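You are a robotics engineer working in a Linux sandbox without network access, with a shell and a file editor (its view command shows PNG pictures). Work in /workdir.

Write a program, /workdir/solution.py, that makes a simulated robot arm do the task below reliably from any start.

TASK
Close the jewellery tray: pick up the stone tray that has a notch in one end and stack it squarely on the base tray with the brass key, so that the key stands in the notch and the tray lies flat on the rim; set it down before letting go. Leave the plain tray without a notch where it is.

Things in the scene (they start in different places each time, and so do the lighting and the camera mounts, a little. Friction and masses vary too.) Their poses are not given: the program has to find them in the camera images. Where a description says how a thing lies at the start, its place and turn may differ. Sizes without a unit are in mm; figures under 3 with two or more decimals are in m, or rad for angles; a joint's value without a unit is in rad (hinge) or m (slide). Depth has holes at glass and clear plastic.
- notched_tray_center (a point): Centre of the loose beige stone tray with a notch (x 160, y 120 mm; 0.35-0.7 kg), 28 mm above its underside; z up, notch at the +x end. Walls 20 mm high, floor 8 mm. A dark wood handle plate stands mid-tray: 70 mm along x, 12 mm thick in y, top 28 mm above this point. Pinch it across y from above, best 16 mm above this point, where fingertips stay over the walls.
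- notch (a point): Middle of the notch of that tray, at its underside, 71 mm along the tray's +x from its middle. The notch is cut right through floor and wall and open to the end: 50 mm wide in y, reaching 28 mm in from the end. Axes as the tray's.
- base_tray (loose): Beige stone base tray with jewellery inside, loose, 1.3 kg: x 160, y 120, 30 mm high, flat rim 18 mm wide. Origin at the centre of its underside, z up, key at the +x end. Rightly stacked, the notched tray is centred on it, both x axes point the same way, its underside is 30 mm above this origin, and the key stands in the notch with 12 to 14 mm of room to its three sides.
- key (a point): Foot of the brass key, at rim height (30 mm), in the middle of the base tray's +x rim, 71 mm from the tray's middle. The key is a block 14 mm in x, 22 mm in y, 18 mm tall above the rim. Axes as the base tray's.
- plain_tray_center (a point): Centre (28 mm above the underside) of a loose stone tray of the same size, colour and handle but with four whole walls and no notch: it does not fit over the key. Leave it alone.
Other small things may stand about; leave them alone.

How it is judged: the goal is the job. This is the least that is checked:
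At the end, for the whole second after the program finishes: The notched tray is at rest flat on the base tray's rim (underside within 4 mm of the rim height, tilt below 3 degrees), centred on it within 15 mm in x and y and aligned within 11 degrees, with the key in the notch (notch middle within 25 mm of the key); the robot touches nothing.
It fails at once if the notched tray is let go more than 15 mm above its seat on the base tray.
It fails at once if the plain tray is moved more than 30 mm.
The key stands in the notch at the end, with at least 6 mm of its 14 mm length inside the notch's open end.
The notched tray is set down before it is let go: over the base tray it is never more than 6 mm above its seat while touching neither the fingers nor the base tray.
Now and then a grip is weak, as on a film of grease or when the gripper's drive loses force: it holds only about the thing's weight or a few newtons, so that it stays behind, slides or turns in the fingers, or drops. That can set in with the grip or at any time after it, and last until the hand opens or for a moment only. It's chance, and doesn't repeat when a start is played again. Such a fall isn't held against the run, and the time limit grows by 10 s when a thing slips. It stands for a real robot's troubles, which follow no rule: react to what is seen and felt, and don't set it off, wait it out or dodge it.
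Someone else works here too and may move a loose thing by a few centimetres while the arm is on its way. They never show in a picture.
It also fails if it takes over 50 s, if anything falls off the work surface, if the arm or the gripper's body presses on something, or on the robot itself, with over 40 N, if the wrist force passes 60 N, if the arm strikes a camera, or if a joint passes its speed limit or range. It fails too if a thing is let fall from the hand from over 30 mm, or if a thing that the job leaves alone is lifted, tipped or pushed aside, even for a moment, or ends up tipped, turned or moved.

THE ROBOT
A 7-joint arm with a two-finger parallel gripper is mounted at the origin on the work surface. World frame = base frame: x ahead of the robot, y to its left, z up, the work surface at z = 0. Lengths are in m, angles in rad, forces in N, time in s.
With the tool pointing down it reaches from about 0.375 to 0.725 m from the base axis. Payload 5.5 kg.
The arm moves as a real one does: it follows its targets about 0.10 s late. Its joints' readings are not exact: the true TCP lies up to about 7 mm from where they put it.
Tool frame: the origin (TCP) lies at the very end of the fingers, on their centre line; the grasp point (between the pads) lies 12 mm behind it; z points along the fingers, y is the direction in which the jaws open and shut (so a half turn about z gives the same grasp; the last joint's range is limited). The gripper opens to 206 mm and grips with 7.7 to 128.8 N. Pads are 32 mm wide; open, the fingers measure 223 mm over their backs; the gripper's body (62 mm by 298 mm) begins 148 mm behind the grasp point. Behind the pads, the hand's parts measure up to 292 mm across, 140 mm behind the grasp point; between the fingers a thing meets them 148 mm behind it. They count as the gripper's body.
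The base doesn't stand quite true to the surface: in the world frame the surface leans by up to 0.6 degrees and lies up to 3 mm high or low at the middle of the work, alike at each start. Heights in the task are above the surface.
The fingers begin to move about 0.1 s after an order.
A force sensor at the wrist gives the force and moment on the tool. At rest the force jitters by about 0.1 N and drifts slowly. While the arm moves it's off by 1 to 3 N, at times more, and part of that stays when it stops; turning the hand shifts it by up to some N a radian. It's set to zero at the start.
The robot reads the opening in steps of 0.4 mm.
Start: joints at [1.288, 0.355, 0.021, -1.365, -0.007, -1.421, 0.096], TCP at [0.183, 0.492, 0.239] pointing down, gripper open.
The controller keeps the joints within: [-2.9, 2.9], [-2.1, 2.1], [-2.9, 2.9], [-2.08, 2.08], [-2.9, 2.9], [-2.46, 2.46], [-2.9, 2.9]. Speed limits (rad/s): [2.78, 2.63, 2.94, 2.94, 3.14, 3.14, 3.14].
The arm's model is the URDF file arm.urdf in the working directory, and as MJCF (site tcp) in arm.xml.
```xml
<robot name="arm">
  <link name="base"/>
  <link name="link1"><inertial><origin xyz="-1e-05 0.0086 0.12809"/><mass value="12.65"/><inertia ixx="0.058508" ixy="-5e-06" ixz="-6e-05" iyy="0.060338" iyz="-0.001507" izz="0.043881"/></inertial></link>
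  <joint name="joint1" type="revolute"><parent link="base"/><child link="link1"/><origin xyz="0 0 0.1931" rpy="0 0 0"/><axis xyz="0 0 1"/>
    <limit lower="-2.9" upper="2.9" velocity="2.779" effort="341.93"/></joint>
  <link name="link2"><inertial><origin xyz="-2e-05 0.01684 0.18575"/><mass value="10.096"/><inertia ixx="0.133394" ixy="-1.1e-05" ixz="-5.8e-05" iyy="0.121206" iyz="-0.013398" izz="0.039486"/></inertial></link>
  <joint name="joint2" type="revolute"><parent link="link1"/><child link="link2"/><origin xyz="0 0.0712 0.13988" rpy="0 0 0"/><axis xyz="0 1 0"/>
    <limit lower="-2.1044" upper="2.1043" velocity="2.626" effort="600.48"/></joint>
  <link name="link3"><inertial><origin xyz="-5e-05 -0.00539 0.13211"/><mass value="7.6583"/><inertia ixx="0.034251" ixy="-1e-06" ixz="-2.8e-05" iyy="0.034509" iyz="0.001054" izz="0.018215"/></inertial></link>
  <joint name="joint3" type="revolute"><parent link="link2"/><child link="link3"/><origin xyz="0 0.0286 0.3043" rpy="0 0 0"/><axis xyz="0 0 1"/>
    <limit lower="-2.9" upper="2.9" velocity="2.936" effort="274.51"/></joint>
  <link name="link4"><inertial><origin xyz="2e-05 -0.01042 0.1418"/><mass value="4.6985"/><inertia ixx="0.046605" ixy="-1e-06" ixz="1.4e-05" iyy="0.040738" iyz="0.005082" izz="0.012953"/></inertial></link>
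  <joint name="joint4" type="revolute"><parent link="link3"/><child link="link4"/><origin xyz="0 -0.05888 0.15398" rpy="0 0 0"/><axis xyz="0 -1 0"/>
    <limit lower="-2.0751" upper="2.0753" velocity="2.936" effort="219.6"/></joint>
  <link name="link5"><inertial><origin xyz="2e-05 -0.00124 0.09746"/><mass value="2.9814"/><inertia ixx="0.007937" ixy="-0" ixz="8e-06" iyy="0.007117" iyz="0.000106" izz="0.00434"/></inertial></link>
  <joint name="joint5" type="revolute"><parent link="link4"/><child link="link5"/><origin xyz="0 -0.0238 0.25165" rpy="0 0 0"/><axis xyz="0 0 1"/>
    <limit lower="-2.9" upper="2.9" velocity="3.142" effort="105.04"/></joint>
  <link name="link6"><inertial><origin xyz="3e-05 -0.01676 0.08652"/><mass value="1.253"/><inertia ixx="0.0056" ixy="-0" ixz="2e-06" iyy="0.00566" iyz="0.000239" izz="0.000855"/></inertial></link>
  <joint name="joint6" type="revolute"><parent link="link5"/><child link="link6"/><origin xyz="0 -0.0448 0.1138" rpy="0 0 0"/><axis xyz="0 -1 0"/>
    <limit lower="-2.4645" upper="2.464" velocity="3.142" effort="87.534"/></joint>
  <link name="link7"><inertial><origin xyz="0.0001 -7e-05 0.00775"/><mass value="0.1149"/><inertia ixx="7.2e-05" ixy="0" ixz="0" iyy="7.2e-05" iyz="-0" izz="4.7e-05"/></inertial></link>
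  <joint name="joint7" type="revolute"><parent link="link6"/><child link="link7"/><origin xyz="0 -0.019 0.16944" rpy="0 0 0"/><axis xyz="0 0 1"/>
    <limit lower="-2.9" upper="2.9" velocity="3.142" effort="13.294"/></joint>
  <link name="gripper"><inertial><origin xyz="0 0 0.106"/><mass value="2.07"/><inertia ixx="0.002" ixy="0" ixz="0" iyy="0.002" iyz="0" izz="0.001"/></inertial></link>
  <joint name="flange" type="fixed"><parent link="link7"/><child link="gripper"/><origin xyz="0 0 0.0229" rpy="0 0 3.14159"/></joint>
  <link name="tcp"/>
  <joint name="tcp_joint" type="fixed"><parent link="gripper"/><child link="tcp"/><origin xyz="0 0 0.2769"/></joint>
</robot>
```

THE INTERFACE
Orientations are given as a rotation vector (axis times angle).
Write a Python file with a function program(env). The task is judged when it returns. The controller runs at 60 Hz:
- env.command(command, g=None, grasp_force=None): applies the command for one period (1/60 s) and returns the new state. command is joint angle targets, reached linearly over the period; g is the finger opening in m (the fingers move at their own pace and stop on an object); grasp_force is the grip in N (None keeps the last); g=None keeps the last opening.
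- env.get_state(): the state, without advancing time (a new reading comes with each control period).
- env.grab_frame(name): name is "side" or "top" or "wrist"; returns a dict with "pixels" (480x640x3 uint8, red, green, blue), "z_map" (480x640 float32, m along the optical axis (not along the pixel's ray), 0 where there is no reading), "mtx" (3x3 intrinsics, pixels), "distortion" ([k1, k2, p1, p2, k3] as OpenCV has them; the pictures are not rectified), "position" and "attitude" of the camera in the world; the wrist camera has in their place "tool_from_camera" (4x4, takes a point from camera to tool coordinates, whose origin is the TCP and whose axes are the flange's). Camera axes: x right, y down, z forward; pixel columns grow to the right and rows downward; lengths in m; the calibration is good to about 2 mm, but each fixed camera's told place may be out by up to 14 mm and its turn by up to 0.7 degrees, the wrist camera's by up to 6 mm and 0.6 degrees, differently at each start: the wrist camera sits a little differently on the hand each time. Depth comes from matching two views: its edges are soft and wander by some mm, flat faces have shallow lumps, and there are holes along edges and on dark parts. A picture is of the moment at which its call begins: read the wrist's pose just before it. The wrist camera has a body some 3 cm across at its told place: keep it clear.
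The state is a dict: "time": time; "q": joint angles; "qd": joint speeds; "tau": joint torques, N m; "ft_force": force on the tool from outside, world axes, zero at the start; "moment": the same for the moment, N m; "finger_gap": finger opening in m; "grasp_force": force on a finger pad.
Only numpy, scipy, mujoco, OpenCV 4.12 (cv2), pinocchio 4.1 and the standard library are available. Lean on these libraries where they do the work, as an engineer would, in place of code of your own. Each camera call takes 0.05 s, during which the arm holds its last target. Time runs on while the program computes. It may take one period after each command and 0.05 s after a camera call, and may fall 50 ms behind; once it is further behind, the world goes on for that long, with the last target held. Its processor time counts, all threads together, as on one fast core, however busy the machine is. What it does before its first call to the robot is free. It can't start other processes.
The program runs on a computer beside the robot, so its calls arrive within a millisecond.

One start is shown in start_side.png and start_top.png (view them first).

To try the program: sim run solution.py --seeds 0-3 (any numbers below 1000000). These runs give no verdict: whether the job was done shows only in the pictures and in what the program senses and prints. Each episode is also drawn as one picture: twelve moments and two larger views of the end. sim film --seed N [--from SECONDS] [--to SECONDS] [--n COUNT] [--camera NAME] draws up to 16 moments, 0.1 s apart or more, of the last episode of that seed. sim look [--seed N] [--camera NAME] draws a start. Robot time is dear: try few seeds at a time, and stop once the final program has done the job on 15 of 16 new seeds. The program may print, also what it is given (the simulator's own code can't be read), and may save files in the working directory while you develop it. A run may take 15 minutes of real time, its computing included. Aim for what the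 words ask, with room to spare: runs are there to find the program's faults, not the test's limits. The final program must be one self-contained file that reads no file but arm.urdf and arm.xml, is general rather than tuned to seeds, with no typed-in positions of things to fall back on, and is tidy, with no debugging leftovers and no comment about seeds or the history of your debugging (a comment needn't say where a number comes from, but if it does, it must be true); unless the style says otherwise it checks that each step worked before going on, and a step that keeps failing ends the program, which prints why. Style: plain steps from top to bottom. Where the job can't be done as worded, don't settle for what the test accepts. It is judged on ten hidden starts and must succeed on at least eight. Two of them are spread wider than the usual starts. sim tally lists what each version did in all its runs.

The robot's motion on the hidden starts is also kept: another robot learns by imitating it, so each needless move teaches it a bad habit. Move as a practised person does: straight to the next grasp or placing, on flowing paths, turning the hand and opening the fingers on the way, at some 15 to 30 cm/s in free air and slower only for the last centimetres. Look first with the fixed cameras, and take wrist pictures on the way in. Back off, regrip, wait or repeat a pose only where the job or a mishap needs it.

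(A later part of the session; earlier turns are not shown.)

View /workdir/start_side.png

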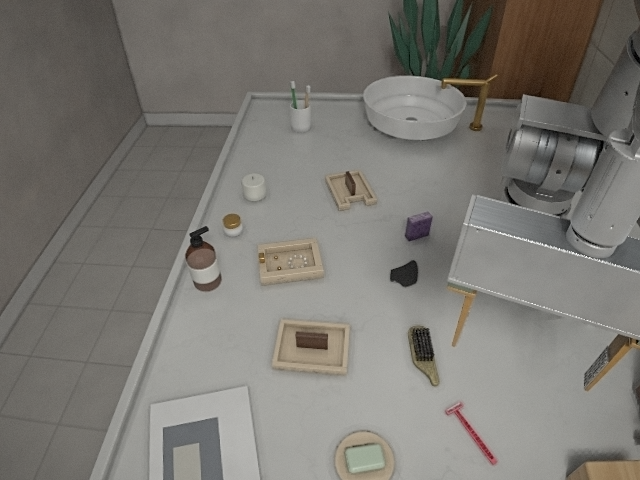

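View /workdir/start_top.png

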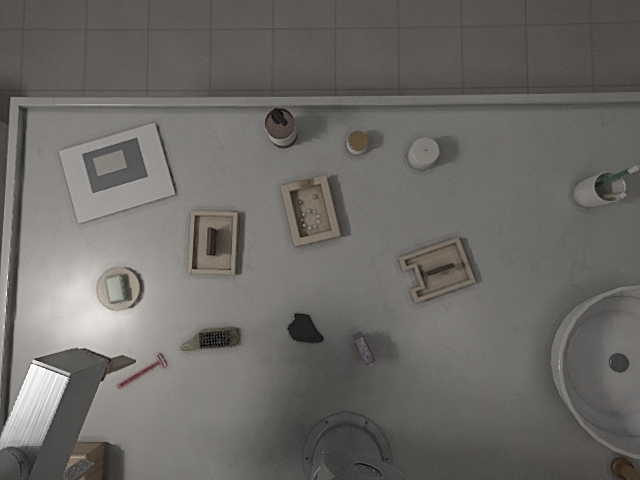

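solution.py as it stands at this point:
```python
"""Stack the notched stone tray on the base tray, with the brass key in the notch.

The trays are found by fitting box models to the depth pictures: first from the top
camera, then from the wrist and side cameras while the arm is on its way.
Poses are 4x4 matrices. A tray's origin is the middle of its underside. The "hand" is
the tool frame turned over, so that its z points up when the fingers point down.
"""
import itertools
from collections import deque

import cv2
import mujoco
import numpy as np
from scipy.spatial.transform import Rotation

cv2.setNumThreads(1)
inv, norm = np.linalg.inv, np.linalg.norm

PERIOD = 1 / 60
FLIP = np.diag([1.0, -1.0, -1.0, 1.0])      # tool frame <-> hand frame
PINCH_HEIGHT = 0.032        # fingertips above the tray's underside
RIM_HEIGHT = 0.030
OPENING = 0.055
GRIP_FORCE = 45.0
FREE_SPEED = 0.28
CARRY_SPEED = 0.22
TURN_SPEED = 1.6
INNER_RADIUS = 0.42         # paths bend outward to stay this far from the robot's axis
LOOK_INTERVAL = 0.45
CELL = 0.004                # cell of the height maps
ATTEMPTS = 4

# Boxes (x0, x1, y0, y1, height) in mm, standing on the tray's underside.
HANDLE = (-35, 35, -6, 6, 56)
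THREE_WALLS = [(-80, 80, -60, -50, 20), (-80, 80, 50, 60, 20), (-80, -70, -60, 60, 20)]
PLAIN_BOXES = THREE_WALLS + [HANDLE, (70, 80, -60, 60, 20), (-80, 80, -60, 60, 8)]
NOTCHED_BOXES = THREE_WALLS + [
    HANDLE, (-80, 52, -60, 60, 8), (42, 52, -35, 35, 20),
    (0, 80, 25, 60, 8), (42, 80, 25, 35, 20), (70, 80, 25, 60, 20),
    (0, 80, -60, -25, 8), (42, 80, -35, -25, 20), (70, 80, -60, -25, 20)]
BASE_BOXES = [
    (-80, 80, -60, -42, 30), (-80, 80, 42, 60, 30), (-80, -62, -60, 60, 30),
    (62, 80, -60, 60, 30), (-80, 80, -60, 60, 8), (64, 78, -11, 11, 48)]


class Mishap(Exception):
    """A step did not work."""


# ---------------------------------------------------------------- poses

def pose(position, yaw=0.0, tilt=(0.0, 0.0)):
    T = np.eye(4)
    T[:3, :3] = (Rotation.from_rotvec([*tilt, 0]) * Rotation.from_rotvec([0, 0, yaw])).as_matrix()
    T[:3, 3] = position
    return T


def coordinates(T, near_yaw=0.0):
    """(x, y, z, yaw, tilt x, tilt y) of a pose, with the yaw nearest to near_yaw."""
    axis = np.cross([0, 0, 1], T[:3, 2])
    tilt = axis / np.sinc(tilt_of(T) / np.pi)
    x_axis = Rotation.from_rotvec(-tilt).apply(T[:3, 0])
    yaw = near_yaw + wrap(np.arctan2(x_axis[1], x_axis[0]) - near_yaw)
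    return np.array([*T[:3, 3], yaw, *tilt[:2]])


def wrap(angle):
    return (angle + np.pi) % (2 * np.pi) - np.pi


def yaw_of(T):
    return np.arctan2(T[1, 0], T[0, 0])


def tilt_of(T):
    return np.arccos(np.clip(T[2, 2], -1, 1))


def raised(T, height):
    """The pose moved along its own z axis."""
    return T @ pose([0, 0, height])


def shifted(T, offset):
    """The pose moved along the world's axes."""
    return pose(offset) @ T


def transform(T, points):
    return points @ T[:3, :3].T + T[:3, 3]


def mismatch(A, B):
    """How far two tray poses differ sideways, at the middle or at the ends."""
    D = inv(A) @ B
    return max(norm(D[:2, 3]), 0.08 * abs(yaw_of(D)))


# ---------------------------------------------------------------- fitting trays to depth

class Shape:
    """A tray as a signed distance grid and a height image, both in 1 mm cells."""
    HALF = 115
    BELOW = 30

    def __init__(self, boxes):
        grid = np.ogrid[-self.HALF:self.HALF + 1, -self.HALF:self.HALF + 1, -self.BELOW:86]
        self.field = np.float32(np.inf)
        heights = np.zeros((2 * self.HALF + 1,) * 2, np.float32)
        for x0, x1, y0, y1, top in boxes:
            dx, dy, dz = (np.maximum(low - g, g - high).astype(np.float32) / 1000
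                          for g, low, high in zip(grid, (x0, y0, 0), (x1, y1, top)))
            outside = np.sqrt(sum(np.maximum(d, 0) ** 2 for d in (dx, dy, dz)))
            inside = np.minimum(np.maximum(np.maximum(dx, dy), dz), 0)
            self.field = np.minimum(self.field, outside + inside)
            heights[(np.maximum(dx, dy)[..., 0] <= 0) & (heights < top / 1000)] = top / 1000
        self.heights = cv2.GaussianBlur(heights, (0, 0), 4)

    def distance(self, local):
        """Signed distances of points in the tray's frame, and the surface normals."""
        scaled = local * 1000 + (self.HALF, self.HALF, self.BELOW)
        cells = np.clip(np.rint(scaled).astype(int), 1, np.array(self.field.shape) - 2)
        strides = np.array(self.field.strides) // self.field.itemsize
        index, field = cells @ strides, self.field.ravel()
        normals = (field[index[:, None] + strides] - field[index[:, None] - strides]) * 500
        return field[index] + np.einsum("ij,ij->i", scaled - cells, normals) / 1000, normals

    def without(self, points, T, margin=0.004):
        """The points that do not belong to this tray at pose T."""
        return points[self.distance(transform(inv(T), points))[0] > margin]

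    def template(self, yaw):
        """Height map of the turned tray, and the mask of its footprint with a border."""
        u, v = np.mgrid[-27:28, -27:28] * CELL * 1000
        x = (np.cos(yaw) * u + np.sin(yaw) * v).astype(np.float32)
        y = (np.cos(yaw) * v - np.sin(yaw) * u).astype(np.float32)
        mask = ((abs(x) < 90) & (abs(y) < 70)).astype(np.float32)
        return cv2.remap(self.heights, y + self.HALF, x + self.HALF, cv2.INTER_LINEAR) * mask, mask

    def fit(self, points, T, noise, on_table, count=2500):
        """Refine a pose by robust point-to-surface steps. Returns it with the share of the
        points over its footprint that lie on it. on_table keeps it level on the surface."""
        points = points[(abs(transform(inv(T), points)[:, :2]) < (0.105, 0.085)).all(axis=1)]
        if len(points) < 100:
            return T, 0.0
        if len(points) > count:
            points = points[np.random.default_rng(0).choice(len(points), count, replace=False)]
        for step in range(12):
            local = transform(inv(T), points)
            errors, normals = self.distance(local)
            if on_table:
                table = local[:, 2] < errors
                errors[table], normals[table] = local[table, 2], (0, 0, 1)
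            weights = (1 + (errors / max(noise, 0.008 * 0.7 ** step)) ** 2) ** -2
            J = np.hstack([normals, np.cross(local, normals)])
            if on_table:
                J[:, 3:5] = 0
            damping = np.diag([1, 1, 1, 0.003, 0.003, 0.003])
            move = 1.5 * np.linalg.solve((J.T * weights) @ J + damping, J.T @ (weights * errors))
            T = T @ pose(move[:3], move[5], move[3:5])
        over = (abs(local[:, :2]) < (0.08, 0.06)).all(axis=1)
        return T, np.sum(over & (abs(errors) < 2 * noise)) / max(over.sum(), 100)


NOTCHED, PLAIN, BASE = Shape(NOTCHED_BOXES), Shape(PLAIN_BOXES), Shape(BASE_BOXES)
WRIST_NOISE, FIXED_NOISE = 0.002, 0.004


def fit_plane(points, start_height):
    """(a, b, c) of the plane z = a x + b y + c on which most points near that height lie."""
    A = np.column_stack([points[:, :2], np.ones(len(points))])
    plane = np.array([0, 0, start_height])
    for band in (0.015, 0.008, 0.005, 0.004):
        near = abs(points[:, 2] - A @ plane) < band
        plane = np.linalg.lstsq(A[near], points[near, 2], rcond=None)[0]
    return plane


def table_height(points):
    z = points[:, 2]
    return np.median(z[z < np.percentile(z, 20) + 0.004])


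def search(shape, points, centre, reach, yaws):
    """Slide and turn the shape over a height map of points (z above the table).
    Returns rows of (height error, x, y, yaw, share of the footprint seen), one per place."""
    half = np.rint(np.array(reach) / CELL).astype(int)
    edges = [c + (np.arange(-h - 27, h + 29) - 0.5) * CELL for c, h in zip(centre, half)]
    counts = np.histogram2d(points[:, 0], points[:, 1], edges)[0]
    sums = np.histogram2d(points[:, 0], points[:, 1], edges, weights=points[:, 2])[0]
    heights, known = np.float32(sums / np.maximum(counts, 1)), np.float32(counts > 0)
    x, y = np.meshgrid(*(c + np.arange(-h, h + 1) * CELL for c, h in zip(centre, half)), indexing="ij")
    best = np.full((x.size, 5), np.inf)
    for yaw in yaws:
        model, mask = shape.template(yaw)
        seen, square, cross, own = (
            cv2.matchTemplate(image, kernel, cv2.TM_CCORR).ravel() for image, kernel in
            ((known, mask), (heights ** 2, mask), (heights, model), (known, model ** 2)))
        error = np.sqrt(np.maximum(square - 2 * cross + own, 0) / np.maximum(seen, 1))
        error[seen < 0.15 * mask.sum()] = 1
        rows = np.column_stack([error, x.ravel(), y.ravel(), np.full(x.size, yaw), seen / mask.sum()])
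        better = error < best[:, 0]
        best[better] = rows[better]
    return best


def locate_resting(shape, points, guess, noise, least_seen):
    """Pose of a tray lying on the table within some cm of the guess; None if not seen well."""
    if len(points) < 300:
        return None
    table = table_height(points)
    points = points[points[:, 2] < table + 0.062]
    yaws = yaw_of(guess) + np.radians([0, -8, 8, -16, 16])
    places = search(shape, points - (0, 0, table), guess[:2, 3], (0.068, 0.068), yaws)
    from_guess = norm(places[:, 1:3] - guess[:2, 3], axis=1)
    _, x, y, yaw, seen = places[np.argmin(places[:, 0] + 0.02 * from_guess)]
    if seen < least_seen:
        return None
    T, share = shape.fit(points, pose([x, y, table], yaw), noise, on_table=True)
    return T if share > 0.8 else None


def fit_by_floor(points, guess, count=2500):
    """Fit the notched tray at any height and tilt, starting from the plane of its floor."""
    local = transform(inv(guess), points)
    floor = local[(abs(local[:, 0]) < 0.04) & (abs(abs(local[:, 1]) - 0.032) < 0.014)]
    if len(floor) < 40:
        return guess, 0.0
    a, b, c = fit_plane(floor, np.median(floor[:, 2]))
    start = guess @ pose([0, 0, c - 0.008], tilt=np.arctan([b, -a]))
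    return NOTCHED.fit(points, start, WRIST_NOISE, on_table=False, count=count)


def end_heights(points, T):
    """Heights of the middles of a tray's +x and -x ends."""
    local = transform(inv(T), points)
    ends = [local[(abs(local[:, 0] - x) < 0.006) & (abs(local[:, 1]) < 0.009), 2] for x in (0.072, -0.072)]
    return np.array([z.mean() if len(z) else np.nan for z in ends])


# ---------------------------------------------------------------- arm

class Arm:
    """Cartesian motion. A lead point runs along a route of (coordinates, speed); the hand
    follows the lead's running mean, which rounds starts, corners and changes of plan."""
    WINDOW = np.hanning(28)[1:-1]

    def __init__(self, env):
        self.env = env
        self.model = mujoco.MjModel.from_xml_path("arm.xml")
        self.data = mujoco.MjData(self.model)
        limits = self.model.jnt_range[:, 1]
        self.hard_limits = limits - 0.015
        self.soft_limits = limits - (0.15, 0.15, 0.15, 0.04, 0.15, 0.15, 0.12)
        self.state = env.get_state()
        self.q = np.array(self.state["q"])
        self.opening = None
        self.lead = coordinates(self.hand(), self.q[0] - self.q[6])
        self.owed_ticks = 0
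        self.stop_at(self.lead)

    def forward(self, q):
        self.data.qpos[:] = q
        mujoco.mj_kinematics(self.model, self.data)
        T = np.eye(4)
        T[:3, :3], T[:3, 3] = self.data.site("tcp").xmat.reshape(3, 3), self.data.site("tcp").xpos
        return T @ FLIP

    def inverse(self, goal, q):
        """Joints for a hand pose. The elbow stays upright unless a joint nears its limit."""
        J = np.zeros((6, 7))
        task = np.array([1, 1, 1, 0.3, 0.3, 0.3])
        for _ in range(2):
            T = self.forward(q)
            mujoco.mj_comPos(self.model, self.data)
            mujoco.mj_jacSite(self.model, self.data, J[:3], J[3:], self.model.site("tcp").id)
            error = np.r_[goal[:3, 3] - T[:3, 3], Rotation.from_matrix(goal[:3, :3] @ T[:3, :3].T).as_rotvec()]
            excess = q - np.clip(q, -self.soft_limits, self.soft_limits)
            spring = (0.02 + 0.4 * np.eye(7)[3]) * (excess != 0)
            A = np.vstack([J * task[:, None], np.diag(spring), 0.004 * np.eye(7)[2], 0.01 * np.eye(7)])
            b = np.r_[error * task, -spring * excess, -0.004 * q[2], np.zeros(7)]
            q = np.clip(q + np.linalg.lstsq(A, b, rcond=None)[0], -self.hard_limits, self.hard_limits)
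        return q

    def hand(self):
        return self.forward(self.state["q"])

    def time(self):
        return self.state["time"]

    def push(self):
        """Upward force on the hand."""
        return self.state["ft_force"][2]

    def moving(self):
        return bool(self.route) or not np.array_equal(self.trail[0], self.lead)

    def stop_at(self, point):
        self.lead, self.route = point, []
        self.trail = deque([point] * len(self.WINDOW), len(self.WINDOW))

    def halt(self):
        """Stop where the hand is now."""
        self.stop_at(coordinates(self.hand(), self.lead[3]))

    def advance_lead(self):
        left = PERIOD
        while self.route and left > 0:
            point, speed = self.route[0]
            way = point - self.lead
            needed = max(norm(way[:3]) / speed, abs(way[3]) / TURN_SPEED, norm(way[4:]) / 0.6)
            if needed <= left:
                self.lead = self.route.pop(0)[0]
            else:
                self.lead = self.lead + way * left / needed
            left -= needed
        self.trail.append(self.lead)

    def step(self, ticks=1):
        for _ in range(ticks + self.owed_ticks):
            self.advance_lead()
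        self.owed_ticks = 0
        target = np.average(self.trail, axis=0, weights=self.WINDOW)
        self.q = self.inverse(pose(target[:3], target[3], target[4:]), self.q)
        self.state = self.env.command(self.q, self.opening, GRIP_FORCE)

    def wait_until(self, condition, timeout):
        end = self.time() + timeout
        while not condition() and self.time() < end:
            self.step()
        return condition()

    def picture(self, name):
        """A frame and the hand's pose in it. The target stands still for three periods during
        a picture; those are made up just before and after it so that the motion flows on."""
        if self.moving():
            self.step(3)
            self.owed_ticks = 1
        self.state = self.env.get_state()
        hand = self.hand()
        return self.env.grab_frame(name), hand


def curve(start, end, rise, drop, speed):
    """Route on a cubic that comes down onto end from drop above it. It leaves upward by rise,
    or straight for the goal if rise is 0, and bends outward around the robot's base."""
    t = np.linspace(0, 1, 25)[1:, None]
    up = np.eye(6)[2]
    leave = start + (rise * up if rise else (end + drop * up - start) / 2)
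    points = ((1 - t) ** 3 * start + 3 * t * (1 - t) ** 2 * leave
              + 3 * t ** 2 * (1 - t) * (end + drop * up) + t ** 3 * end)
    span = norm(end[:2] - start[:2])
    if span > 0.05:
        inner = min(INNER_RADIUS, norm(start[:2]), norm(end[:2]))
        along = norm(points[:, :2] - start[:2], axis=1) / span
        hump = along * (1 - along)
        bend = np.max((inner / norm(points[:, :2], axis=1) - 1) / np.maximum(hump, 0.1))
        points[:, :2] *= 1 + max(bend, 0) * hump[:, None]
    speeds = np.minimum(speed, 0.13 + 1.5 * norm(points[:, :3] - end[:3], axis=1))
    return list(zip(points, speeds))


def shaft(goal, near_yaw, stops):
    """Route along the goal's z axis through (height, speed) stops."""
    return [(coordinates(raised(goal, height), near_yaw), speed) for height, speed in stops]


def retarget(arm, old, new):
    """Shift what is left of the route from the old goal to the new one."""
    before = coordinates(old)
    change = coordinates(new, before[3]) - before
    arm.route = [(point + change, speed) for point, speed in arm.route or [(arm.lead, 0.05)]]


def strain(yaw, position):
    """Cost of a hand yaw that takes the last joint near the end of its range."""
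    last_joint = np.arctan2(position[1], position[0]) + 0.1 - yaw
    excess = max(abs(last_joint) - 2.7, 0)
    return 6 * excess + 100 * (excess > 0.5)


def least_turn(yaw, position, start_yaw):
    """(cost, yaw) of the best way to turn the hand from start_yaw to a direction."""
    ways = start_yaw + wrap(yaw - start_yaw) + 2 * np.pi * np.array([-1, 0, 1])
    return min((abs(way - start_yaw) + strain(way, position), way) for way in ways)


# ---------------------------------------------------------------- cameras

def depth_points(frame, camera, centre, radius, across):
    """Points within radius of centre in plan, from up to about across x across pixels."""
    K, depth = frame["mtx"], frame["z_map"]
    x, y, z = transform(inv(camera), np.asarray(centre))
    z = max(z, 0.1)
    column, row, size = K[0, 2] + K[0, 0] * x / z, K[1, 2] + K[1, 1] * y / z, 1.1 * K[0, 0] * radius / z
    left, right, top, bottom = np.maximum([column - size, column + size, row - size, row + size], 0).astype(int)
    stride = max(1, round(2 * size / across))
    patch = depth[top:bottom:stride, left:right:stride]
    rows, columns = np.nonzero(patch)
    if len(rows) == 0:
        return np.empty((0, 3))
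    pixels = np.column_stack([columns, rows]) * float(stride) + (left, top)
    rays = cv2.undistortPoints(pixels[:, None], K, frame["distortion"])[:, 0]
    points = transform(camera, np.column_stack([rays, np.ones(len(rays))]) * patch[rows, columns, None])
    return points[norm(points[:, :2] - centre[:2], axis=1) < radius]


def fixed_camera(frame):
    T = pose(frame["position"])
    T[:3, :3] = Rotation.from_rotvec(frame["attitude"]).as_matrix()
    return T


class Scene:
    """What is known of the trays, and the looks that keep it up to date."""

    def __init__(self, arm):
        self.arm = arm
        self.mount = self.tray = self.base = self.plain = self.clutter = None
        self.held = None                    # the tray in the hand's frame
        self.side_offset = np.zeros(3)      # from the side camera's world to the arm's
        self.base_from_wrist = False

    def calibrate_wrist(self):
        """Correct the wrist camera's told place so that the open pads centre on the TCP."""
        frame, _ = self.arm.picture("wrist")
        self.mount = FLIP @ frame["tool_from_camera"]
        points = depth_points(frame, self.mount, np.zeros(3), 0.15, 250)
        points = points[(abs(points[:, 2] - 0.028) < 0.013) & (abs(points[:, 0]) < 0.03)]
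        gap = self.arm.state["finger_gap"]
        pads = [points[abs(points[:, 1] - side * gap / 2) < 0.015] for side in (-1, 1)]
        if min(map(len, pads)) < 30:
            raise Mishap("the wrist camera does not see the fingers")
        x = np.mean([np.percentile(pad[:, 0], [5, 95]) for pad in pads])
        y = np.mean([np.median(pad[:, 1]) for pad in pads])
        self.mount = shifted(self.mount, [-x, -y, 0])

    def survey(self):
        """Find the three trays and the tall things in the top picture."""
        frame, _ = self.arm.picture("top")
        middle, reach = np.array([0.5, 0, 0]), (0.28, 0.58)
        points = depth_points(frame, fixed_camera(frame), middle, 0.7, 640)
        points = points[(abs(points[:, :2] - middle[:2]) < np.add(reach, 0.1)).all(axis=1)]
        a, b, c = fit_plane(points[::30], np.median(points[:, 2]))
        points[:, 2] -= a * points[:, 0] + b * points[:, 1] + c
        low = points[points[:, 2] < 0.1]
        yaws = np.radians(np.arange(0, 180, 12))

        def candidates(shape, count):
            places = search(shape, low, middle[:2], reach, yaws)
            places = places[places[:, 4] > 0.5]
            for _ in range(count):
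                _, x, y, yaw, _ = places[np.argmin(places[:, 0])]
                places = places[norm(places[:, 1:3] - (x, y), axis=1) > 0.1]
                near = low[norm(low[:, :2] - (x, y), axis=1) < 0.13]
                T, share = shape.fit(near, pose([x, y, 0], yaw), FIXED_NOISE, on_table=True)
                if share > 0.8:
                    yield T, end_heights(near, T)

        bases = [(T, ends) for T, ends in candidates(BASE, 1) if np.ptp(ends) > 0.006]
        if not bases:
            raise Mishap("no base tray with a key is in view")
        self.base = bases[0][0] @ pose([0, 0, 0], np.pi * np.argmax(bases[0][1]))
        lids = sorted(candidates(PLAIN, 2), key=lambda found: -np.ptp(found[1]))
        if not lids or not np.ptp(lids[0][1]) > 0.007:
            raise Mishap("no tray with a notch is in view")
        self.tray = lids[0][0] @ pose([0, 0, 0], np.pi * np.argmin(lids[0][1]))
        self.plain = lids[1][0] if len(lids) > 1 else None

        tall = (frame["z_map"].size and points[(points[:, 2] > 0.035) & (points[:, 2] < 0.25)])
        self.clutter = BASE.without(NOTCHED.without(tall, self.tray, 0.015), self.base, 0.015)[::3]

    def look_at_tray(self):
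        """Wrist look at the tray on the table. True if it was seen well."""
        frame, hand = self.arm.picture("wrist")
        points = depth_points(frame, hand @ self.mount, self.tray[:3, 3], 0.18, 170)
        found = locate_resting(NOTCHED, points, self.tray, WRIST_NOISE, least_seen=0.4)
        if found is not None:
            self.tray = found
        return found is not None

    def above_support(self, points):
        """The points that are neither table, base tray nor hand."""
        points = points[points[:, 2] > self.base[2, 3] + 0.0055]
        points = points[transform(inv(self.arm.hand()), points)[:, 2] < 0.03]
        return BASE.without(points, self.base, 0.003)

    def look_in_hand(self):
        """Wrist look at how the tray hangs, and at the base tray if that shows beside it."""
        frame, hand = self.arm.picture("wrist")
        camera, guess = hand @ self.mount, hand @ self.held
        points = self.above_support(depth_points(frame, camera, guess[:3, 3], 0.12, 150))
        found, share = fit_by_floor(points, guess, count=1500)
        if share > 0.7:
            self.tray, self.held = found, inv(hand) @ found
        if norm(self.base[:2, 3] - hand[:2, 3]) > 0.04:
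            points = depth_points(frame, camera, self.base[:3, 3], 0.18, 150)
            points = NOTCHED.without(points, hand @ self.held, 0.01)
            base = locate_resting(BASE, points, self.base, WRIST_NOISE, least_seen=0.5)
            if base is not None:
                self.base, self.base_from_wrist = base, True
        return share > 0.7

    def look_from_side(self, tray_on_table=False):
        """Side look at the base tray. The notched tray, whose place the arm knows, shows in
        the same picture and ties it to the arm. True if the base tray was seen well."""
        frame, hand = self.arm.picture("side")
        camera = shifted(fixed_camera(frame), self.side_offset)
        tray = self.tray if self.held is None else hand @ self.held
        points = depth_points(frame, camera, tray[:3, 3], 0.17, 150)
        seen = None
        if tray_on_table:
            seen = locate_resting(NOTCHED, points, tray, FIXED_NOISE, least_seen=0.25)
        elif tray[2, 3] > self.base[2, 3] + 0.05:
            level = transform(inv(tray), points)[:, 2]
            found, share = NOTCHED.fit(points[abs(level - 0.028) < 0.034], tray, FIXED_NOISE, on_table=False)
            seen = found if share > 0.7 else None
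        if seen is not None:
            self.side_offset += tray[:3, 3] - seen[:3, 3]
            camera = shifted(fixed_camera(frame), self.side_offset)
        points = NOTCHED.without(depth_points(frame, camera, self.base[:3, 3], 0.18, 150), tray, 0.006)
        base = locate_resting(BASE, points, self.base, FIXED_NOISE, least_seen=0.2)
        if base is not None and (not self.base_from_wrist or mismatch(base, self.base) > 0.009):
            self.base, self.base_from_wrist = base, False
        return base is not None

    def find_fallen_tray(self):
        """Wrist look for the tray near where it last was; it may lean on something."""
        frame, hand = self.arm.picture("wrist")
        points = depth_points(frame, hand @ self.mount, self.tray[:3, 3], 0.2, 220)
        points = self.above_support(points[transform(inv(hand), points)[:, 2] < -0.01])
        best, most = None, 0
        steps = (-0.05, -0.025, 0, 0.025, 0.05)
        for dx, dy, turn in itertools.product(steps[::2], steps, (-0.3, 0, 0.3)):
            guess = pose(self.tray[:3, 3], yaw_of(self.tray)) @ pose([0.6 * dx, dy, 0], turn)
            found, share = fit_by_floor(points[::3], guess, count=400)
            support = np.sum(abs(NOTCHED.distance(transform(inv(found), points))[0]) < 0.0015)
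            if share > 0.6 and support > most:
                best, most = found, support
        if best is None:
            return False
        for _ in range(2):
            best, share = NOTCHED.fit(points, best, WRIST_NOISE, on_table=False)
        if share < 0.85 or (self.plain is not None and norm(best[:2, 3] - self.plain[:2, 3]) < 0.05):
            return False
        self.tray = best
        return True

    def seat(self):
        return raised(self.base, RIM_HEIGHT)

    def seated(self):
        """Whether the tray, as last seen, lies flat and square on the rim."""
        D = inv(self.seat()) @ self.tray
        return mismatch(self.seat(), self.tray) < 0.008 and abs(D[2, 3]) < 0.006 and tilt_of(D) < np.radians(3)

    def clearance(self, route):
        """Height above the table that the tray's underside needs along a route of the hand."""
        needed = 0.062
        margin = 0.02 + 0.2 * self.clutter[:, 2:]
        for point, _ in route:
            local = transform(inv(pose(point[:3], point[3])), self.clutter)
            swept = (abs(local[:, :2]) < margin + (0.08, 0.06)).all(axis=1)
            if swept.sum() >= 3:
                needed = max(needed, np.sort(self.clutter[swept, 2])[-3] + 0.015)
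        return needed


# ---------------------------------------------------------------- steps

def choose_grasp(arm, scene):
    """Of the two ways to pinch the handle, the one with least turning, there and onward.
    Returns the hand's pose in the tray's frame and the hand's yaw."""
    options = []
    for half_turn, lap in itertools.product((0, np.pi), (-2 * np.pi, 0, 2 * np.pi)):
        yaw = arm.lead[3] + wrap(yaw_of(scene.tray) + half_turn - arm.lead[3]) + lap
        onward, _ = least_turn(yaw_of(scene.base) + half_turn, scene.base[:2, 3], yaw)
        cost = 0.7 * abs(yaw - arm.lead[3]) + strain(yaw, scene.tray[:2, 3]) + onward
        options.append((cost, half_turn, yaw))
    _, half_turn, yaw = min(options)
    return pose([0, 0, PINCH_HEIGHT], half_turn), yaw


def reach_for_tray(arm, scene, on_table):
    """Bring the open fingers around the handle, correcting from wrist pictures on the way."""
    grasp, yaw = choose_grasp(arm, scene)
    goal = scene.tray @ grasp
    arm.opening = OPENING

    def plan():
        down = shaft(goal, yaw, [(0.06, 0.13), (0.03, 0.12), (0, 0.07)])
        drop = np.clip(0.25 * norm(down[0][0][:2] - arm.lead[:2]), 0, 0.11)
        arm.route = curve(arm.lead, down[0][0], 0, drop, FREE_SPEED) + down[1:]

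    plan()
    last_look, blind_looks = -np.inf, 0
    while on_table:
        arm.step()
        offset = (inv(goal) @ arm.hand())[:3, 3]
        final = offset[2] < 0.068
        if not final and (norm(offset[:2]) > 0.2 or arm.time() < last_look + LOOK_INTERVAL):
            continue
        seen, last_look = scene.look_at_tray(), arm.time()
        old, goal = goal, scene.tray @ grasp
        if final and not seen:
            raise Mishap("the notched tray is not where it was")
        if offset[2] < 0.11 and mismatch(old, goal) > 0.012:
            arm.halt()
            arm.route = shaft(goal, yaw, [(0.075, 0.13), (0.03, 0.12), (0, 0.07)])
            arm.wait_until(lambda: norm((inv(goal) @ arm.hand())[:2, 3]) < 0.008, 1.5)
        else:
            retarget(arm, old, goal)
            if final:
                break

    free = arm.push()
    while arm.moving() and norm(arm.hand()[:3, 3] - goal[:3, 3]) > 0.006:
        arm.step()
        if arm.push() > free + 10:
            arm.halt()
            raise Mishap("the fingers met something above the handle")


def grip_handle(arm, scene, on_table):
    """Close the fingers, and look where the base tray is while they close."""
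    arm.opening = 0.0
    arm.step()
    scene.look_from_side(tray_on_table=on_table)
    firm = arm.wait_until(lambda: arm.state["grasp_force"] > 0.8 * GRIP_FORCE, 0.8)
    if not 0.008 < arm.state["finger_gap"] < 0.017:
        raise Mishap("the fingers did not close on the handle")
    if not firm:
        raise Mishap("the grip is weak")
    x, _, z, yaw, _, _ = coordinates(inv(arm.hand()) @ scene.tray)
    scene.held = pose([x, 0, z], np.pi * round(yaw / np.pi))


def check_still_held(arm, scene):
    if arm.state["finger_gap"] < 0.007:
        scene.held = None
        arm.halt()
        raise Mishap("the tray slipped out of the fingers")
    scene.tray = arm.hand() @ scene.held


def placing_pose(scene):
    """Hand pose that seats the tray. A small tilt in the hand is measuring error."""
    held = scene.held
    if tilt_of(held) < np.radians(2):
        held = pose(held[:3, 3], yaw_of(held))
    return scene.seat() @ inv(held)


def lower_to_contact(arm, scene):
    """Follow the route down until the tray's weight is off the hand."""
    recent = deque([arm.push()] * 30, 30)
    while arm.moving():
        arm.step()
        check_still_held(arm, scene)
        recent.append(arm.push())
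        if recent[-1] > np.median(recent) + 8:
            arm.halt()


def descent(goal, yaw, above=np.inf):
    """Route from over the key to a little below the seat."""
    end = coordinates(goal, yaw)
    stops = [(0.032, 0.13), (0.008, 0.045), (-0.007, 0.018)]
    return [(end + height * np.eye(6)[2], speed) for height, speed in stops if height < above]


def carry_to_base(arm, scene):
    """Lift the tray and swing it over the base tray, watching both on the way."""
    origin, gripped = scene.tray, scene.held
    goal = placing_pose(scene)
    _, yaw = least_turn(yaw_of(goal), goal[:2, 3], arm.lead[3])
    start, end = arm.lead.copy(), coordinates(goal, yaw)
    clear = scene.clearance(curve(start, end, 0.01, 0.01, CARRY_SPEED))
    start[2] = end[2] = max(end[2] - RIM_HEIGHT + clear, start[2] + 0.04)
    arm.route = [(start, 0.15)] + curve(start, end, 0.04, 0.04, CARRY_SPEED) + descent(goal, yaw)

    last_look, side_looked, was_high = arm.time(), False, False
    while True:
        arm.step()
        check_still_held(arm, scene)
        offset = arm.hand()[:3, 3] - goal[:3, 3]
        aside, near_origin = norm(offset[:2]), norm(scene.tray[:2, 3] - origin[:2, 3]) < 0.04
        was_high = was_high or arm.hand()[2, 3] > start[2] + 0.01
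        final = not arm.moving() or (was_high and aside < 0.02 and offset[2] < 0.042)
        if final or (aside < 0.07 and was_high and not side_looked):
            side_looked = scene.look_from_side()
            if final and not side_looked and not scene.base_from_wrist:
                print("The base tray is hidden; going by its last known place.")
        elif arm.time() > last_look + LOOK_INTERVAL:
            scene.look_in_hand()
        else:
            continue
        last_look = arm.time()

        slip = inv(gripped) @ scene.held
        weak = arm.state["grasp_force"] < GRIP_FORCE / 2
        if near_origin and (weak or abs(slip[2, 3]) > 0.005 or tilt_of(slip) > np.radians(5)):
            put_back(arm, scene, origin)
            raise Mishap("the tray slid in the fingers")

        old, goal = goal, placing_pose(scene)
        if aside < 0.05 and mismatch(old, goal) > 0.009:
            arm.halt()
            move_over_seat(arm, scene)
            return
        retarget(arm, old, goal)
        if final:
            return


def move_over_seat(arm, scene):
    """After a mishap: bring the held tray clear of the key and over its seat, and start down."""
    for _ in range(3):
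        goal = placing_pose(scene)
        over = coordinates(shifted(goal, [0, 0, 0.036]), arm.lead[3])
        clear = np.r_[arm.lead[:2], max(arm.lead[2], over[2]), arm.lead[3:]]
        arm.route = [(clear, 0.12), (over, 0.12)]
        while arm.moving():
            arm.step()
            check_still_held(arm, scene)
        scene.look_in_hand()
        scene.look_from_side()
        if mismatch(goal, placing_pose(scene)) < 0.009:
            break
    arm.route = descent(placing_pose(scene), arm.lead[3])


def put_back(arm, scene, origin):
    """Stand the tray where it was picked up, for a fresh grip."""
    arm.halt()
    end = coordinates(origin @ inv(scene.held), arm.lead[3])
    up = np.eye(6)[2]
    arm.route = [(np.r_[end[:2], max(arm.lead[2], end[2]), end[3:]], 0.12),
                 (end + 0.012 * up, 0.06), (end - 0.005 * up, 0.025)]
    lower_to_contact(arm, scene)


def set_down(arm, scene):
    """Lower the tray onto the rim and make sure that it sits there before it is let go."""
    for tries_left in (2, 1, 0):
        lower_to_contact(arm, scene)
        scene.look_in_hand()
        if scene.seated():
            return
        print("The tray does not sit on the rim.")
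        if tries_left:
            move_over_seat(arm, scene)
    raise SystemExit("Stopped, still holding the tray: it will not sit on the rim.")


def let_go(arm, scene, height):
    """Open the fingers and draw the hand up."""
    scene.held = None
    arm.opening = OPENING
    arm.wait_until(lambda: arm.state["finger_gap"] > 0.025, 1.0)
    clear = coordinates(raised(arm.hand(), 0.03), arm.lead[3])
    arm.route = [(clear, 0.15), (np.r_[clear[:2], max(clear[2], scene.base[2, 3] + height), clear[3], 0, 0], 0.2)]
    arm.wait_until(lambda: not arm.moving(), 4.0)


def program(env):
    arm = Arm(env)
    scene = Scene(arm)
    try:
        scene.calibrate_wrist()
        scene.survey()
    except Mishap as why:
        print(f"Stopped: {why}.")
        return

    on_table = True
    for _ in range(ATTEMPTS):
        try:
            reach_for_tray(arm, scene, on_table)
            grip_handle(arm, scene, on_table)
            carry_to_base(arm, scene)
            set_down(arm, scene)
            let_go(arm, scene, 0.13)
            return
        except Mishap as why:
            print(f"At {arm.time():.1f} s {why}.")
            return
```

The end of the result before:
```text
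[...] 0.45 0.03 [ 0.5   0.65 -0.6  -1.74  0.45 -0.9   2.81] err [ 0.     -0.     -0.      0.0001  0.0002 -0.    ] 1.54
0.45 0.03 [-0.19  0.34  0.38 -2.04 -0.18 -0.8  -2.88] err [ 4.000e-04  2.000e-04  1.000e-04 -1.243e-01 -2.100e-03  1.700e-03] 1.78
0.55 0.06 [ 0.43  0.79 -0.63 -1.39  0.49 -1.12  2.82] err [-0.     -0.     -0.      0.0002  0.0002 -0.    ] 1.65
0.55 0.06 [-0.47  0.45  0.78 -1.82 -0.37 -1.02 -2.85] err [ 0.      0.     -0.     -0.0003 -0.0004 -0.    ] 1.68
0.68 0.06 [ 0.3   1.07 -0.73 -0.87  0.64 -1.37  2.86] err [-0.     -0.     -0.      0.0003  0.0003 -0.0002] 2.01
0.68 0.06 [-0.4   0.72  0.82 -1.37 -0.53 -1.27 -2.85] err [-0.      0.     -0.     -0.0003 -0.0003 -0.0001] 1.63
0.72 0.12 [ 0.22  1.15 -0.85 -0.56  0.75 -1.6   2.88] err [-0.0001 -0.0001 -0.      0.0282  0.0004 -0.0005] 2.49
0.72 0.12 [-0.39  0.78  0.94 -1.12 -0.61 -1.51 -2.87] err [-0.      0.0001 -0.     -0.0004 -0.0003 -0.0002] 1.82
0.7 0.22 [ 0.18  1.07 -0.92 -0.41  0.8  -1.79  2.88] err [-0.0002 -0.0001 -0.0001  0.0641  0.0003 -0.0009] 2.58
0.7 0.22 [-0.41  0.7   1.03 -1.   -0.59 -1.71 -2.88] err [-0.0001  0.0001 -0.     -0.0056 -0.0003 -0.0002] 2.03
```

```bash
cd /workdir; python3 - <<'E'
s=open('solution.py').read()
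def rep(a,b):
    global s
    assert s.count(a)==1,a
    s=s.replace(a,b)
rep('''    """A step did not work."""
''','''    """A step did not work, but picking the tray up anew may mend it."""


class Stuck(Exception):
    """The job cannot go on."""
''')
rep('''TURN_SPEED = 1.6
''','''TURN_SPEED = 1.6
JOINT_SPEED = 2.0
''')
rep('''        for _ in range(ticks + self.owed_ticks):
            self.advance_lead()
        self.owed_ticks = 0
        target = np.average(self.trail, axis=0, weights=self.WINDOW)
        self.q = self.inverse(pose(target[:3], target[3], target[4:]), self.q)
''','''        ticks, self.owed_ticks = ticks + self.owed_ticks, 0
        for _ in range(ticks):
            self.advance_lead()
        target = np.average(self.trail, axis=0, weights=self.WINDOW)
        change = self.inverse(pose(target[:3], target[3], target[4:]), self.q) - self.q
        self.q = self.q + change / max(1, abs(change).max() / (JOINT_SPEED * PERIOD * ticks))
''')
rep('raise Mishap("the wrist camera does','raise Stuck("the wrist camera does')
rep('raise Mishap("no base','raise Stuck("no base');rep('raise Mishap("no tray','raise Stuck("no tray')
rep('''(frame["z_map"].size and points[(points[:, 2] > 0.035) & (points[:, 2] < 0.25)])''','''points[(points[:, 2] > 0.035) & (points[:, 2] < 0.25)]''')
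rep('''        self.held = None                    # the tray in the hand's frame
''','''        self.on_table = True                # the tray lies flat on the table
        self.held = None                    # the tray in the hand's frame
''')
rep('''        """Wrist look at the tray on the table. True if it was seen well."""
        frame, hand = self.arm.picture("wrist")
        points = depth_points(frame, hand @ self.mount, self.tray[:3, 3], 0.18, 170)
        found = locate_resting(NOTCHED, points, self.tray, WRIST_NOISE, least_seen=0.4)
''','''        """Wrist look at the tray where it lies. True if it was seen well."""
        frame, hand = self.arm.picture("wrist")
        points = depth_points(frame, hand @ self.mount, self.tray[:3, 3], 0.18, 170)
        if self.on_table:
            found = locate_resting(NOTCHED, points, self.tray, WRIST_NOISE, least_seen=0.4)
        else:
            found, share = fit_by_floor(self.above_support(points), self.tray)
            found = found if share > 0.8 else None
''')
rep('def look_from_side(self, tray_on_table=False):','def look_from_side(self):')
rep('if tray_on_table:','if self.on_table:')
rep('''        self.tray = best
        return True
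''','''        self.tray = best
        self.on_table = tilt_of(best) < np.radians(3) and best[2, 3] < self.base[2, 3] + 0.008
        return True
''')
i=s.index('def reach_for_tray');j=s.index('def check_still_held')
s=s[:i]+'''def reach_for_tray(arm, scene):
    """Bring the open fingers around the handle, correcting from wrist pictures on the way."""
    grasp, yaw = choose_grasp(arm, scene)
    goal = scene.tray @ grasp
    arm.opening = OPENING
    way_down = [(0.03, 0.12), (0, 0.07)]
    around_handle = mismatch(goal, arm.hand()) < 0.012 and (inv(goal) @ arm.hand())[2, 3] < 0.03
    if around_handle:
        arm.route = shaft(goal, yaw, way_down[1:])
    else:
        over = coordinates(raised(goal, 0.06), yaw)
        drop = min(0.25 * norm(over[:2] - arm.lead[:2]) + 0.03, 0.11)
        arm.route = curve(arm.lead, over, 0, drop, FREE_SPEED) + shaft(goal, yaw, way_down)

    last_look, committed = -np.inf, around_handle
    while not committed:
        arm.step()
        offset = (inv(goal) @ arm.hand())[:3, 3]
        committed = offset[2] < 0.068 and (norm(offset[:2]) < 0.03 or not arm.moving())
        if not committed and (norm(offset[:2]) > 0.2 or arm.time() < last_look + LOOK_INTERVAL):
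            continue
        seen, last_look = scene.look_at_tray(), arm.time()
        if committed and not seen:
            arm.halt()
            raise Mishap("the notched tray is not where it was")
        old, goal = goal, scene.tray @ grasp
        if offset[2] < 0.1 and mismatch(old, goal) > 0.012:
            arm.halt()
            arm.route = shaft(goal, yaw, [(0.07, 0.13)] + way_down)
            committed = False
        else:
            retarget(arm, old, goal)

    free = arm.push()
    while arm.moving() and norm(arm.hand()[:3, 3] - goal[:3, 3]) > 0.006:
        arm.step()
        if arm.push() > free + 10:
            arm.halt()
            raise Mishap("the fingers met something above the handle")


def grip_handle(arm, scene):
    """Close the fingers, and look where the base tray is while they close."""
    arm.opening = 0.0
    arm.step()
    scene.look_from_side()
    firm = arm.wait_until(lambda: arm.state["grasp_force"] > 0.8 * GRIP_FORCE, 0.8)
    if not 0.008 < arm.state["finger_gap"] < 0.017:
        raise Mishap("the fingers did not close on the handle")
    if not firm:
        raise Mishap("the grip is weak")
    x, _, z, yaw, _, _ = coordinates(inv(arm.hand()) @ scene.tray)
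    scene.held, scene.on_table = pose([x, 0, z], np.pi * round(yaw / np.pi)), False


'''+s[j:]
rep('''def descent(goal, yaw, above=np.inf):''','def descent(goal, yaw):')
rep(''' for height, speed in stops if height < above]''',' for height, speed in stops]')
i=s.index('    last_look, side_looked, was_high');j=s.index('        slip = inv(gripped)')
s=s[:i]+'''    last_look, side_looked, peak = arm.time(), False, -np.inf
    while True:
        arm.step()
        check_still_held(arm, scene)
        offset = arm.hand()[:3, 3] - goal[:3, 3]
        aside, peak = norm(offset[:2]), max(peak, arm.hand()[2, 3])
        final = offset[2] < 0.042 and aside < 0.03 and arm.hand()[2, 3] < peak - 0.003
        if norm(arm.state["ft_force"]) > 25 or not (final or arm.moving()):
            arm.halt()
            print("The tray is held up on its way.")
            scene.look_in_hand()
            move_over_seat(arm, scene)
            return
        if final or (aside < 0.07 and offset[2] > 0.03 and not side_looked):
            scene.look_from_side()
            side_looked = True
        elif arm.time() > last_look + LOOK_INTERVAL:
            scene.look_in_hand()
        else:
            continue
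        last_look = arm.time()

        near_origin = norm(scene.tray[:2, 3] - origin[:2, 3]) < 0.04
'''+s[j:]
rep('''raise SystemExit("Stopped, still holding the tray: it will not sit on the rim.")''','''raise Stuck("the tray, still held, will not sit on the rim")''')
i=s.index('def let_go')
s=s[:i]+'''def open_fingers(arm, scene):
    scene.held = None
    arm.opening = OPENING
    if not arm.wait_until(lambda: arm.state["finger_gap"] > 0.025, 1.0):
        raise Stuck("the fingers do not open")


def draw_up(arm, scene, place, height):
    """Take the fingers off the handle and go over a place, at a height above the table."""
    clear = coordinates(raised(arm.hand(), 0.03), arm.lead[3])
    over = np.r_[place, max(clear[2], scene.base[2, 3] + height), clear[3], 0, 0]
    arm.route = [(clear, 0.15), (over, 0.18)]
    arm.wait_until(lambda: not arm.moving(), 4.0)


def check_stack(scene):
    """See that the tray has stayed on its seat, and the base tray under it."""
    seen = scene.look_at_tray()
    scene.look_from_side()
    if not (seen and scene.seated()):
        raise Mishap("the tray has not stayed on its seat")


def find_tray_again(arm, scene):
    """After a mishap: look from here if the fingers are still at the handle, else from above."""
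    at_handle = arm.state["finger_gap"] > 0.008 and (inv(scene.tray) @ arm.hand())[2, 3] < 0.055
    open_fingers(arm, scene)
    if at_handle:
        arm.wait_until(lambda: arm.state["finger_gap"] > OPENING - 0.005, 0.5)
        scene.on_table = False
        if scene.look_at_tray():
            scene.note_support()
            return
    for height in (0.16, 0.22):
        draw_up(arm, scene, scene.tray[:2, 3] - 0.03 * arm.hand()[:2, 0], height)
        if scene.find_fallen_tray():
            scene.note_support()
            return
    raise Stuck("the notched tray cannot be found")


def close_jewellery_tray(arm, scene):
    scene.calibrate_wrist()
    scene.survey()
    for _ in range(ATTEMPTS):
        try:
            reach_for_tray(arm, scene)
            grip_handle(arm, scene)
            carry_to_base(arm, scene)
            set_down(arm, scene)
            open_fingers(arm, scene)
            draw_up(arm, scene, arm.lead[:2], 0.13)
            check_stack(scene)
            return
        except Mishap as why:
            print(f"At {arm.time():.1f} s {why}.")
        find_tray_again(arm, scene)
        if scene.seated():
            draw_up(arm, scene, arm.lead[:2], 0.13) if arm.hand()[2, 3] < 0.11 else None
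            return
    raise Stuck(f"the tray is not stacked after {ATTEMPTS} attempts")


def program(env):
    arm = Arm(env)
    scene = Scene(arm)
    try:
        close_jewellery_tray(arm, scene)
    except Stuck as why:
        print(f"Stopped: {why}.")
        return
    x, y, z, yaw, _, _ = coordinates(inv(scene.seat()) @ scene.tray)
    print(f"Stacked after {arm.time():.1f} s; seen off its seat by "
          f"{1000 * x:.1f}, {1000 * y:.1f}, {1000 * z:.1f} mm and {np.degrees(yaw):.1f} degrees.")
'''
rep('''        self.on_table = tilt_of(best) < np.radians(3) and best[2, 3] < self.base[2, 3] + 0.008
        return True
''','''        return True

    def note_support(self):
        self.on_table = tilt_of(self.tray) < np.radians(3) and self.tray[2, 3] < self.base[2, 3] + 0.008
''')
open('solution.py','w').write(s)
E
cat > dev/fake.py <<'E'
"""Offline stand-in for the robot (own MuJoCo model), for exercising the recovery code."""
import sys;sys.path.insert(0,'/workdir')
import numpy as np,mujoco,cv2,pickle,glob,re,io,contextlib
import solution as S
from scipy.spatial.transform import Rotation as R
CAP=pickle.load(open(sorted(glob.glob('/workdir/dev/cap_*.pkl'))[0],'rb'))
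def body(n,B,p,yaw,m):
    g=''.join(f'<geom type="box" pos="{(a+b)/2e3} {(c+d)/2e3} {h/2e3}" size="{(b-a)/2e3} {(d-c)/2e3} {h/2e3}" friction=".5" solref=".005 1"/>' for a,b,c,d,h in B)
    return f'<body name="{n}" pos="{p[0]} {p[1]} 0.0002" euler="0 0 {yaw}"><freejoint name="{n}"/><inertial pos="-.004 0 .012" mass="{m}" diaginertia="{m*.0015} {m*.0025} {m*.004}"/>{g}</body>'
RAYS={}
class Env:
    def __init__(s,seed,mode):
        r=s.r=np.random.default_rng(seed);s.mode=mode;sg=r.choice([-1,1])
        b=np.array([r.uniform(.52,.68),r.uniform(-.06,.09)])
        while 1:
            n=np.array([r.uniform(.36,.62),sg*r.uniform(.15,.45)]);p=np.array([r.uniform(.45,.6),-sg*r.uniform(.2,.38)])
            if min(np.linalg.norm(n-b),np.linalg.norm(p-b))>.205 and .39<np.linalg.norm(n)<.72:break
        x=open('/workdir/arm.xml').read().replace('<body name','<body gravcomp="1" name')
        fing=''.join(f'<body gravcomp="1" name="f{i}" pos="0 0 .2769"><joint name="f{i}" type="slide" axis="0 {k} 0" range="0 .103" armature="2" damping="100"/><geom name="f{i}" type="box" pos="0 {k*.0045} -.07" size=".015 .0045 .07" mass=".05" priority="1" condim="4" friction=".8 .008" solref=".005 1" contype="2" conaffinity="1"/></body>' for i,k in((0,1),(1,-1)))
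        x=x.replace('<site name="tcp" pos="0 0 0.2769"/>','<site name="tcp" pos="0 0 0.2769"/><geom type="box" pos="0 0 .075" size=".031 .149 .042" contype="2" conaffinity="1" mass="0"/>'+fing)
        x=x.replace('</worldbody>','<geom type="plane" size="2 2 .1"/>'+body('n',S.NOTCHED_BOXES,n,r.uniform(-4,4),r.uniform(.35,.7))+body('b',S.BASE_BOXES,b,r.uniform(-4,4),1.3)+body('p',S.PLAIN_BOXES,p,r.uniform(-4,4),.5)+'</worldbody><option integrator="implicitfast" timestep="0.00166666667" cone="elliptic" impratio="10" noslip_iterations="2"/><equality><joint joint1="f0" joint2="f1" solref=".005 1"/></equality><actuator>'+''.join(f'<position joint="joint{i+1}" kp="{k}" kv="{k*.1}"/>' for i,k in enumerate([8e3,8e3,6e3,6e3,2e3,2e3,300]))+'</actuator>')
        s.m=mujoco.MjModel.from_xml_string(x);s.d=mujoco.MjData(s.m);s.qerr=r.normal(0,.002,7)
        s.d.qpos[:7]=s.d.ctrl[:]=CAP['s']['q'];s.d.qpos[7:9]=.103;s.g=.206;s.f=40;mujoco.mj_forward(s.m,s.d)
        s.err={k:S.pose(r.uniform(-1,1,3)*a,r.uniform(-1,1)*.007,r.uniform(-1,1,2)*.007) for k,a in(('top',.008),('side',.008),('wrist',.0035))}
        s.F=np.zeros(3);s.gf=0;s.peak=0;s.t_grip=None;s.weak=None;s.done=False;s.delay=r.uniform(-.1,3);s.trig=r.uniform(.06,.25);s.p0=s.T('p');s.log=[];s.note='';s.gq=[.206]*6
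    def T(s,n):
        T=np.eye(4);T[:3,:3]=s.d.body(n).xmat.reshape(3,3);T[:3,3]=s.d.body(n).xpos;return T
    def tick(s):
        d,m,r=s.d,s.m,s.r;s.gq=s.gq[1:]+[s.g];F=np.zeros(3);gf=0
        if s.gf>20 and s.t_grip is None:s.t_grip=d.time
        if s.mode in('drop','slide') and not s.done and s.t_grip and d.time>s.t_grip+s.delay and s.g==0:
            s.done=True;s.weak=d.time+(99 if s.mode=='drop' else r.uniform(.08,.25));s.note='weak@%.1f(+%.1f)'%(d.time,s.delay)
            s.mu=m.body('n').mass[0]*9.81/90*r.uniform(.5,1.02)
        if s.weak and(d.time>s.weak or s.g>0):s.weak=None
        for k in('f0','f1'):m.geom(k).friction[:2]=(s.mu,s.mu*.008) if s.weak else(.8,.008)
        if s.mode in('n','b') and not s.done and np.linalg.norm(d.site('tcp').xpos-d.body(s.mode).xpos-[0,0,.06])<s.trig and(s.mode=='b')==(s.t_grip is not None):
            s.done=True;a=r.uniform(0,7);q=d.joint(s.mode).qpos;q[:2]+=r.uniform(.018,.04)*np.array([np.cos(a),np.sin(a)]);s.note='moved@%.1f d=%.2f'%(d.time,s.trig)
        for _ in range(10):
            d.qfrc_applied[7:9]=np.clip((s.gq[0]/2-.002*(s.gq[0]==0)-d.qpos[7])*8000,-s.f,s.f)-(np.sign(d.qvel[7])*max(abs(d.qvel[7])-.12,0)*500);mujoco.mj_step(m,d)
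            for i,c in enumerate(d.contact):
                for side,g in enumerate(c.geom):
                    if m.geom_contype[g]==2:
                        f=np.zeros(6);mujoco.mj_contactForce(m,d,i,f);F+=(2*side-1)*c.frame.reshape(3,3).T@f[:3]/10;gf+=f[0]/20
        s.F=F;s.gf=gf;s.peak=max(s.peak,np.linalg.norm(F));s.log.append((d.time,*d.site('tcp').xpos,abs(d.qvel[:7]).max()))
    def get_state(s):return dict(time=s.d.time,q=s.d.qpos[:7]+s.qerr,ft_force=s.F+s.r.normal(0,.4,3),finger_gap=s.d.qpos[7:9].sum(),grasp_force=s.gf)
    def command(s,q,g=None,grasp_force=None):
        s.d.ctrl[:]=q-s.qerr;s.g=s.g if g is None else g;s.f=grasp_force or s.f;s.tick()
        if s.d.time>60:raise TimeoutError
        return s.get_state()
    def grab_frame(s,n):
        f=dict(CAP[n])
        if n=='wrist':
            T=np.eye(4);T[:3,:3]=s.d.site('tcp').xmat.reshape(3,3);T[:3,3]=s.d.site('tcp').xpos;C=T@f['tool_from_camera']
        else:C=S.fixed_camera(f)
        C=C@s.err[n]
        if n not in RAYS:
            v,u=np.mgrid[:480,:640];RAYS[n]=np.dstack([cv2.undistortPoints(np.stack([u,v],-1).reshape(-1,1,2).astype(float),f['mtx'],f['distortion']).reshape(480,640,2),np.ones((480,640))])
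        D=(RAYS[n][::2,::2] if n=='wrist' else RAYS[n]).astype(np.float32);sh=D.shape[:2];D=D.reshape(-1,3)@C[:3,:3].T.astype(np.float32);z=np.where(D[:,2]<-.05,-C[2,3]/np.minimum(D[:,2],-.05),3);Dn=D/np.linalg.norm(D,axis=1)[:,None]
        for g in range(s.m.ngeom):
            if s.m.geom_type[g]!=6:continue
            c=s.d.geom_xpos[g]-C[:3,3];rb=s.m.geom_rbound[g];k=np.flatnonzero(Dn@c.astype(np.float32)>(np.sqrt(c@c-rb*rb) if c@c>rb*rb else -9))
            M=s.d.geom_xmat[g].reshape(3,3);o=-c@M;dd=D[k]@M+1e-12;a=(-s.m.geom_size[g]-o)/dd;b=(s.m.geom_size[g]-o)/dd
            t0=np.minimum(a,b).max(1);t1=np.maximum(a,b).min(1);h=(t0<t1)&(t0>0);z[k[h]]=np.minimum(z[k[h]],t0[h])
        z=z.reshape(sh).astype(np.float32)
        if n=='wrist':z=cv2.resize(z,(640,480),interpolation=cv2.INTER_NEAREST)
        zb=cv2.GaussianBlur(z,(0,0),1.3);edge=abs(zb-z)>.012
        zb+=(s.r.normal(0,1,z.shape)*.0011+cv2.resize(s.r.normal(0,.0008,(24,32)),(640,480),interpolation=cv2.INTER_CUBIC))*np.maximum(z,.55)**2
        zb[edge&(s.r.random(z.shape)<.7)]=0;f['z_map']=zb.astype(np.float32)
        for _ in range(3):s.tick()
        return f
def run(a):
    e=Env(*a);o=io.StringIO()
    with contextlib.redirect_stdout(o):
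        try:S.program(e)
        except Exception:
            import traceback;print(traceback.format_exc())
    for _ in range(30):e.tick()
    c=S.coordinates(np.linalg.inv(e.T('b'))@e.T('n'));pm=np.linalg.norm(e.T('p')[:3,3]-e.p0[:3,3])
    ok=abs(c[:2]).max()<.008 and abs(c[2]-.03)<.003 and abs(c[3])<.1 and e.gf==0 and e.peak<60 and pm<.003
    return '%s %s %s off %s yaw %.1f F %.0f qd %.1f plain %.0f %s | %s'%('ok ' if ok else 'BAD',*a,(c[:3]*1e3).round(1),np.degrees(c[3]),e.peak,max(l[4] for l in e.log),pm*1e3,e.note,o.getvalue().replace('\n',' ').split('; seen')[0] if ok else o.getvalue())
if __name__=='__main__':
    from multiprocessing import Pool
    with Pool(4) as p:
        for l in p.imap(run,[(i,m) for m in sys.argv[1].split(',') for i in range(int(sys.argv[2]),int(sys.argv[3]))]):print(l,flush=True)
E
export OMP_NUM_THREADS=1 OPENBLAS_NUM_THREADS=1; time python3 dev/fake.py none 0 8
```

```text
BAD 0 none off [-0.6  0.5 30. ] yaw 0.3 F 72 qd 1.7 plain 0  | Stacked after 10.7 s; seen off its seat by -0.3, 0.6, -0.2 mm and 0.7 degrees.

ok  1 none off [ 0.2  0.6 30. ] yaw -0.4 F 48 qd 2.2 plain 0  | Stacked after 9.4 s
multiprocessing.pool.RemoteTraceback: 
"""
Traceback (most recent call last):
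  File "/workdir/dev/fake.py", line 72, in run
    e=Env(*a);o=io.StringIO()
  File "/workdir/dev/fake.py", line 22, in __init__
    s.m=mujoco.MjModel.from_xml_string(x);s.d=mujoco.MjData(s.m);s.qerr=r.normal(0,.002,7)
        ~~~~~~~~~~~~~~~~~~~~~~~~~~~~~~^^^
ValueError: Error: inertia must satisfy A + B >= C; use 'balanceinertia' to fix
Element name 'n', id 11, line 36
"""

The above exception was the direct cause of the following exception:

Traceback (most recent call last):
  File "/workdir/dev/fake.py", line 84, in <module>
    for l in p.imap(run,[(i,m) for m in sys.argv[1].split(',') for i in range(int(sys.argv[2]),int(sys.argv[3]))]):print(l,flush=True)
             ~~~~~~^^^^^^^^^^^^^^^^^^^^^^^^^^^^^^^^^^^^^^^^^^^^^^^^^^^^^^^^^^^^^^^^^^^^^^^^^^^^^^^^^^^^^^^^^^^^^^^
ValueError: Error: inertia must satisfy A + B >= C; use 'balanceinertia' to fix
Element name 'n', id 11, line 36

real	0m10.599s
user	0m35.827s
sys	0m0.586s
```

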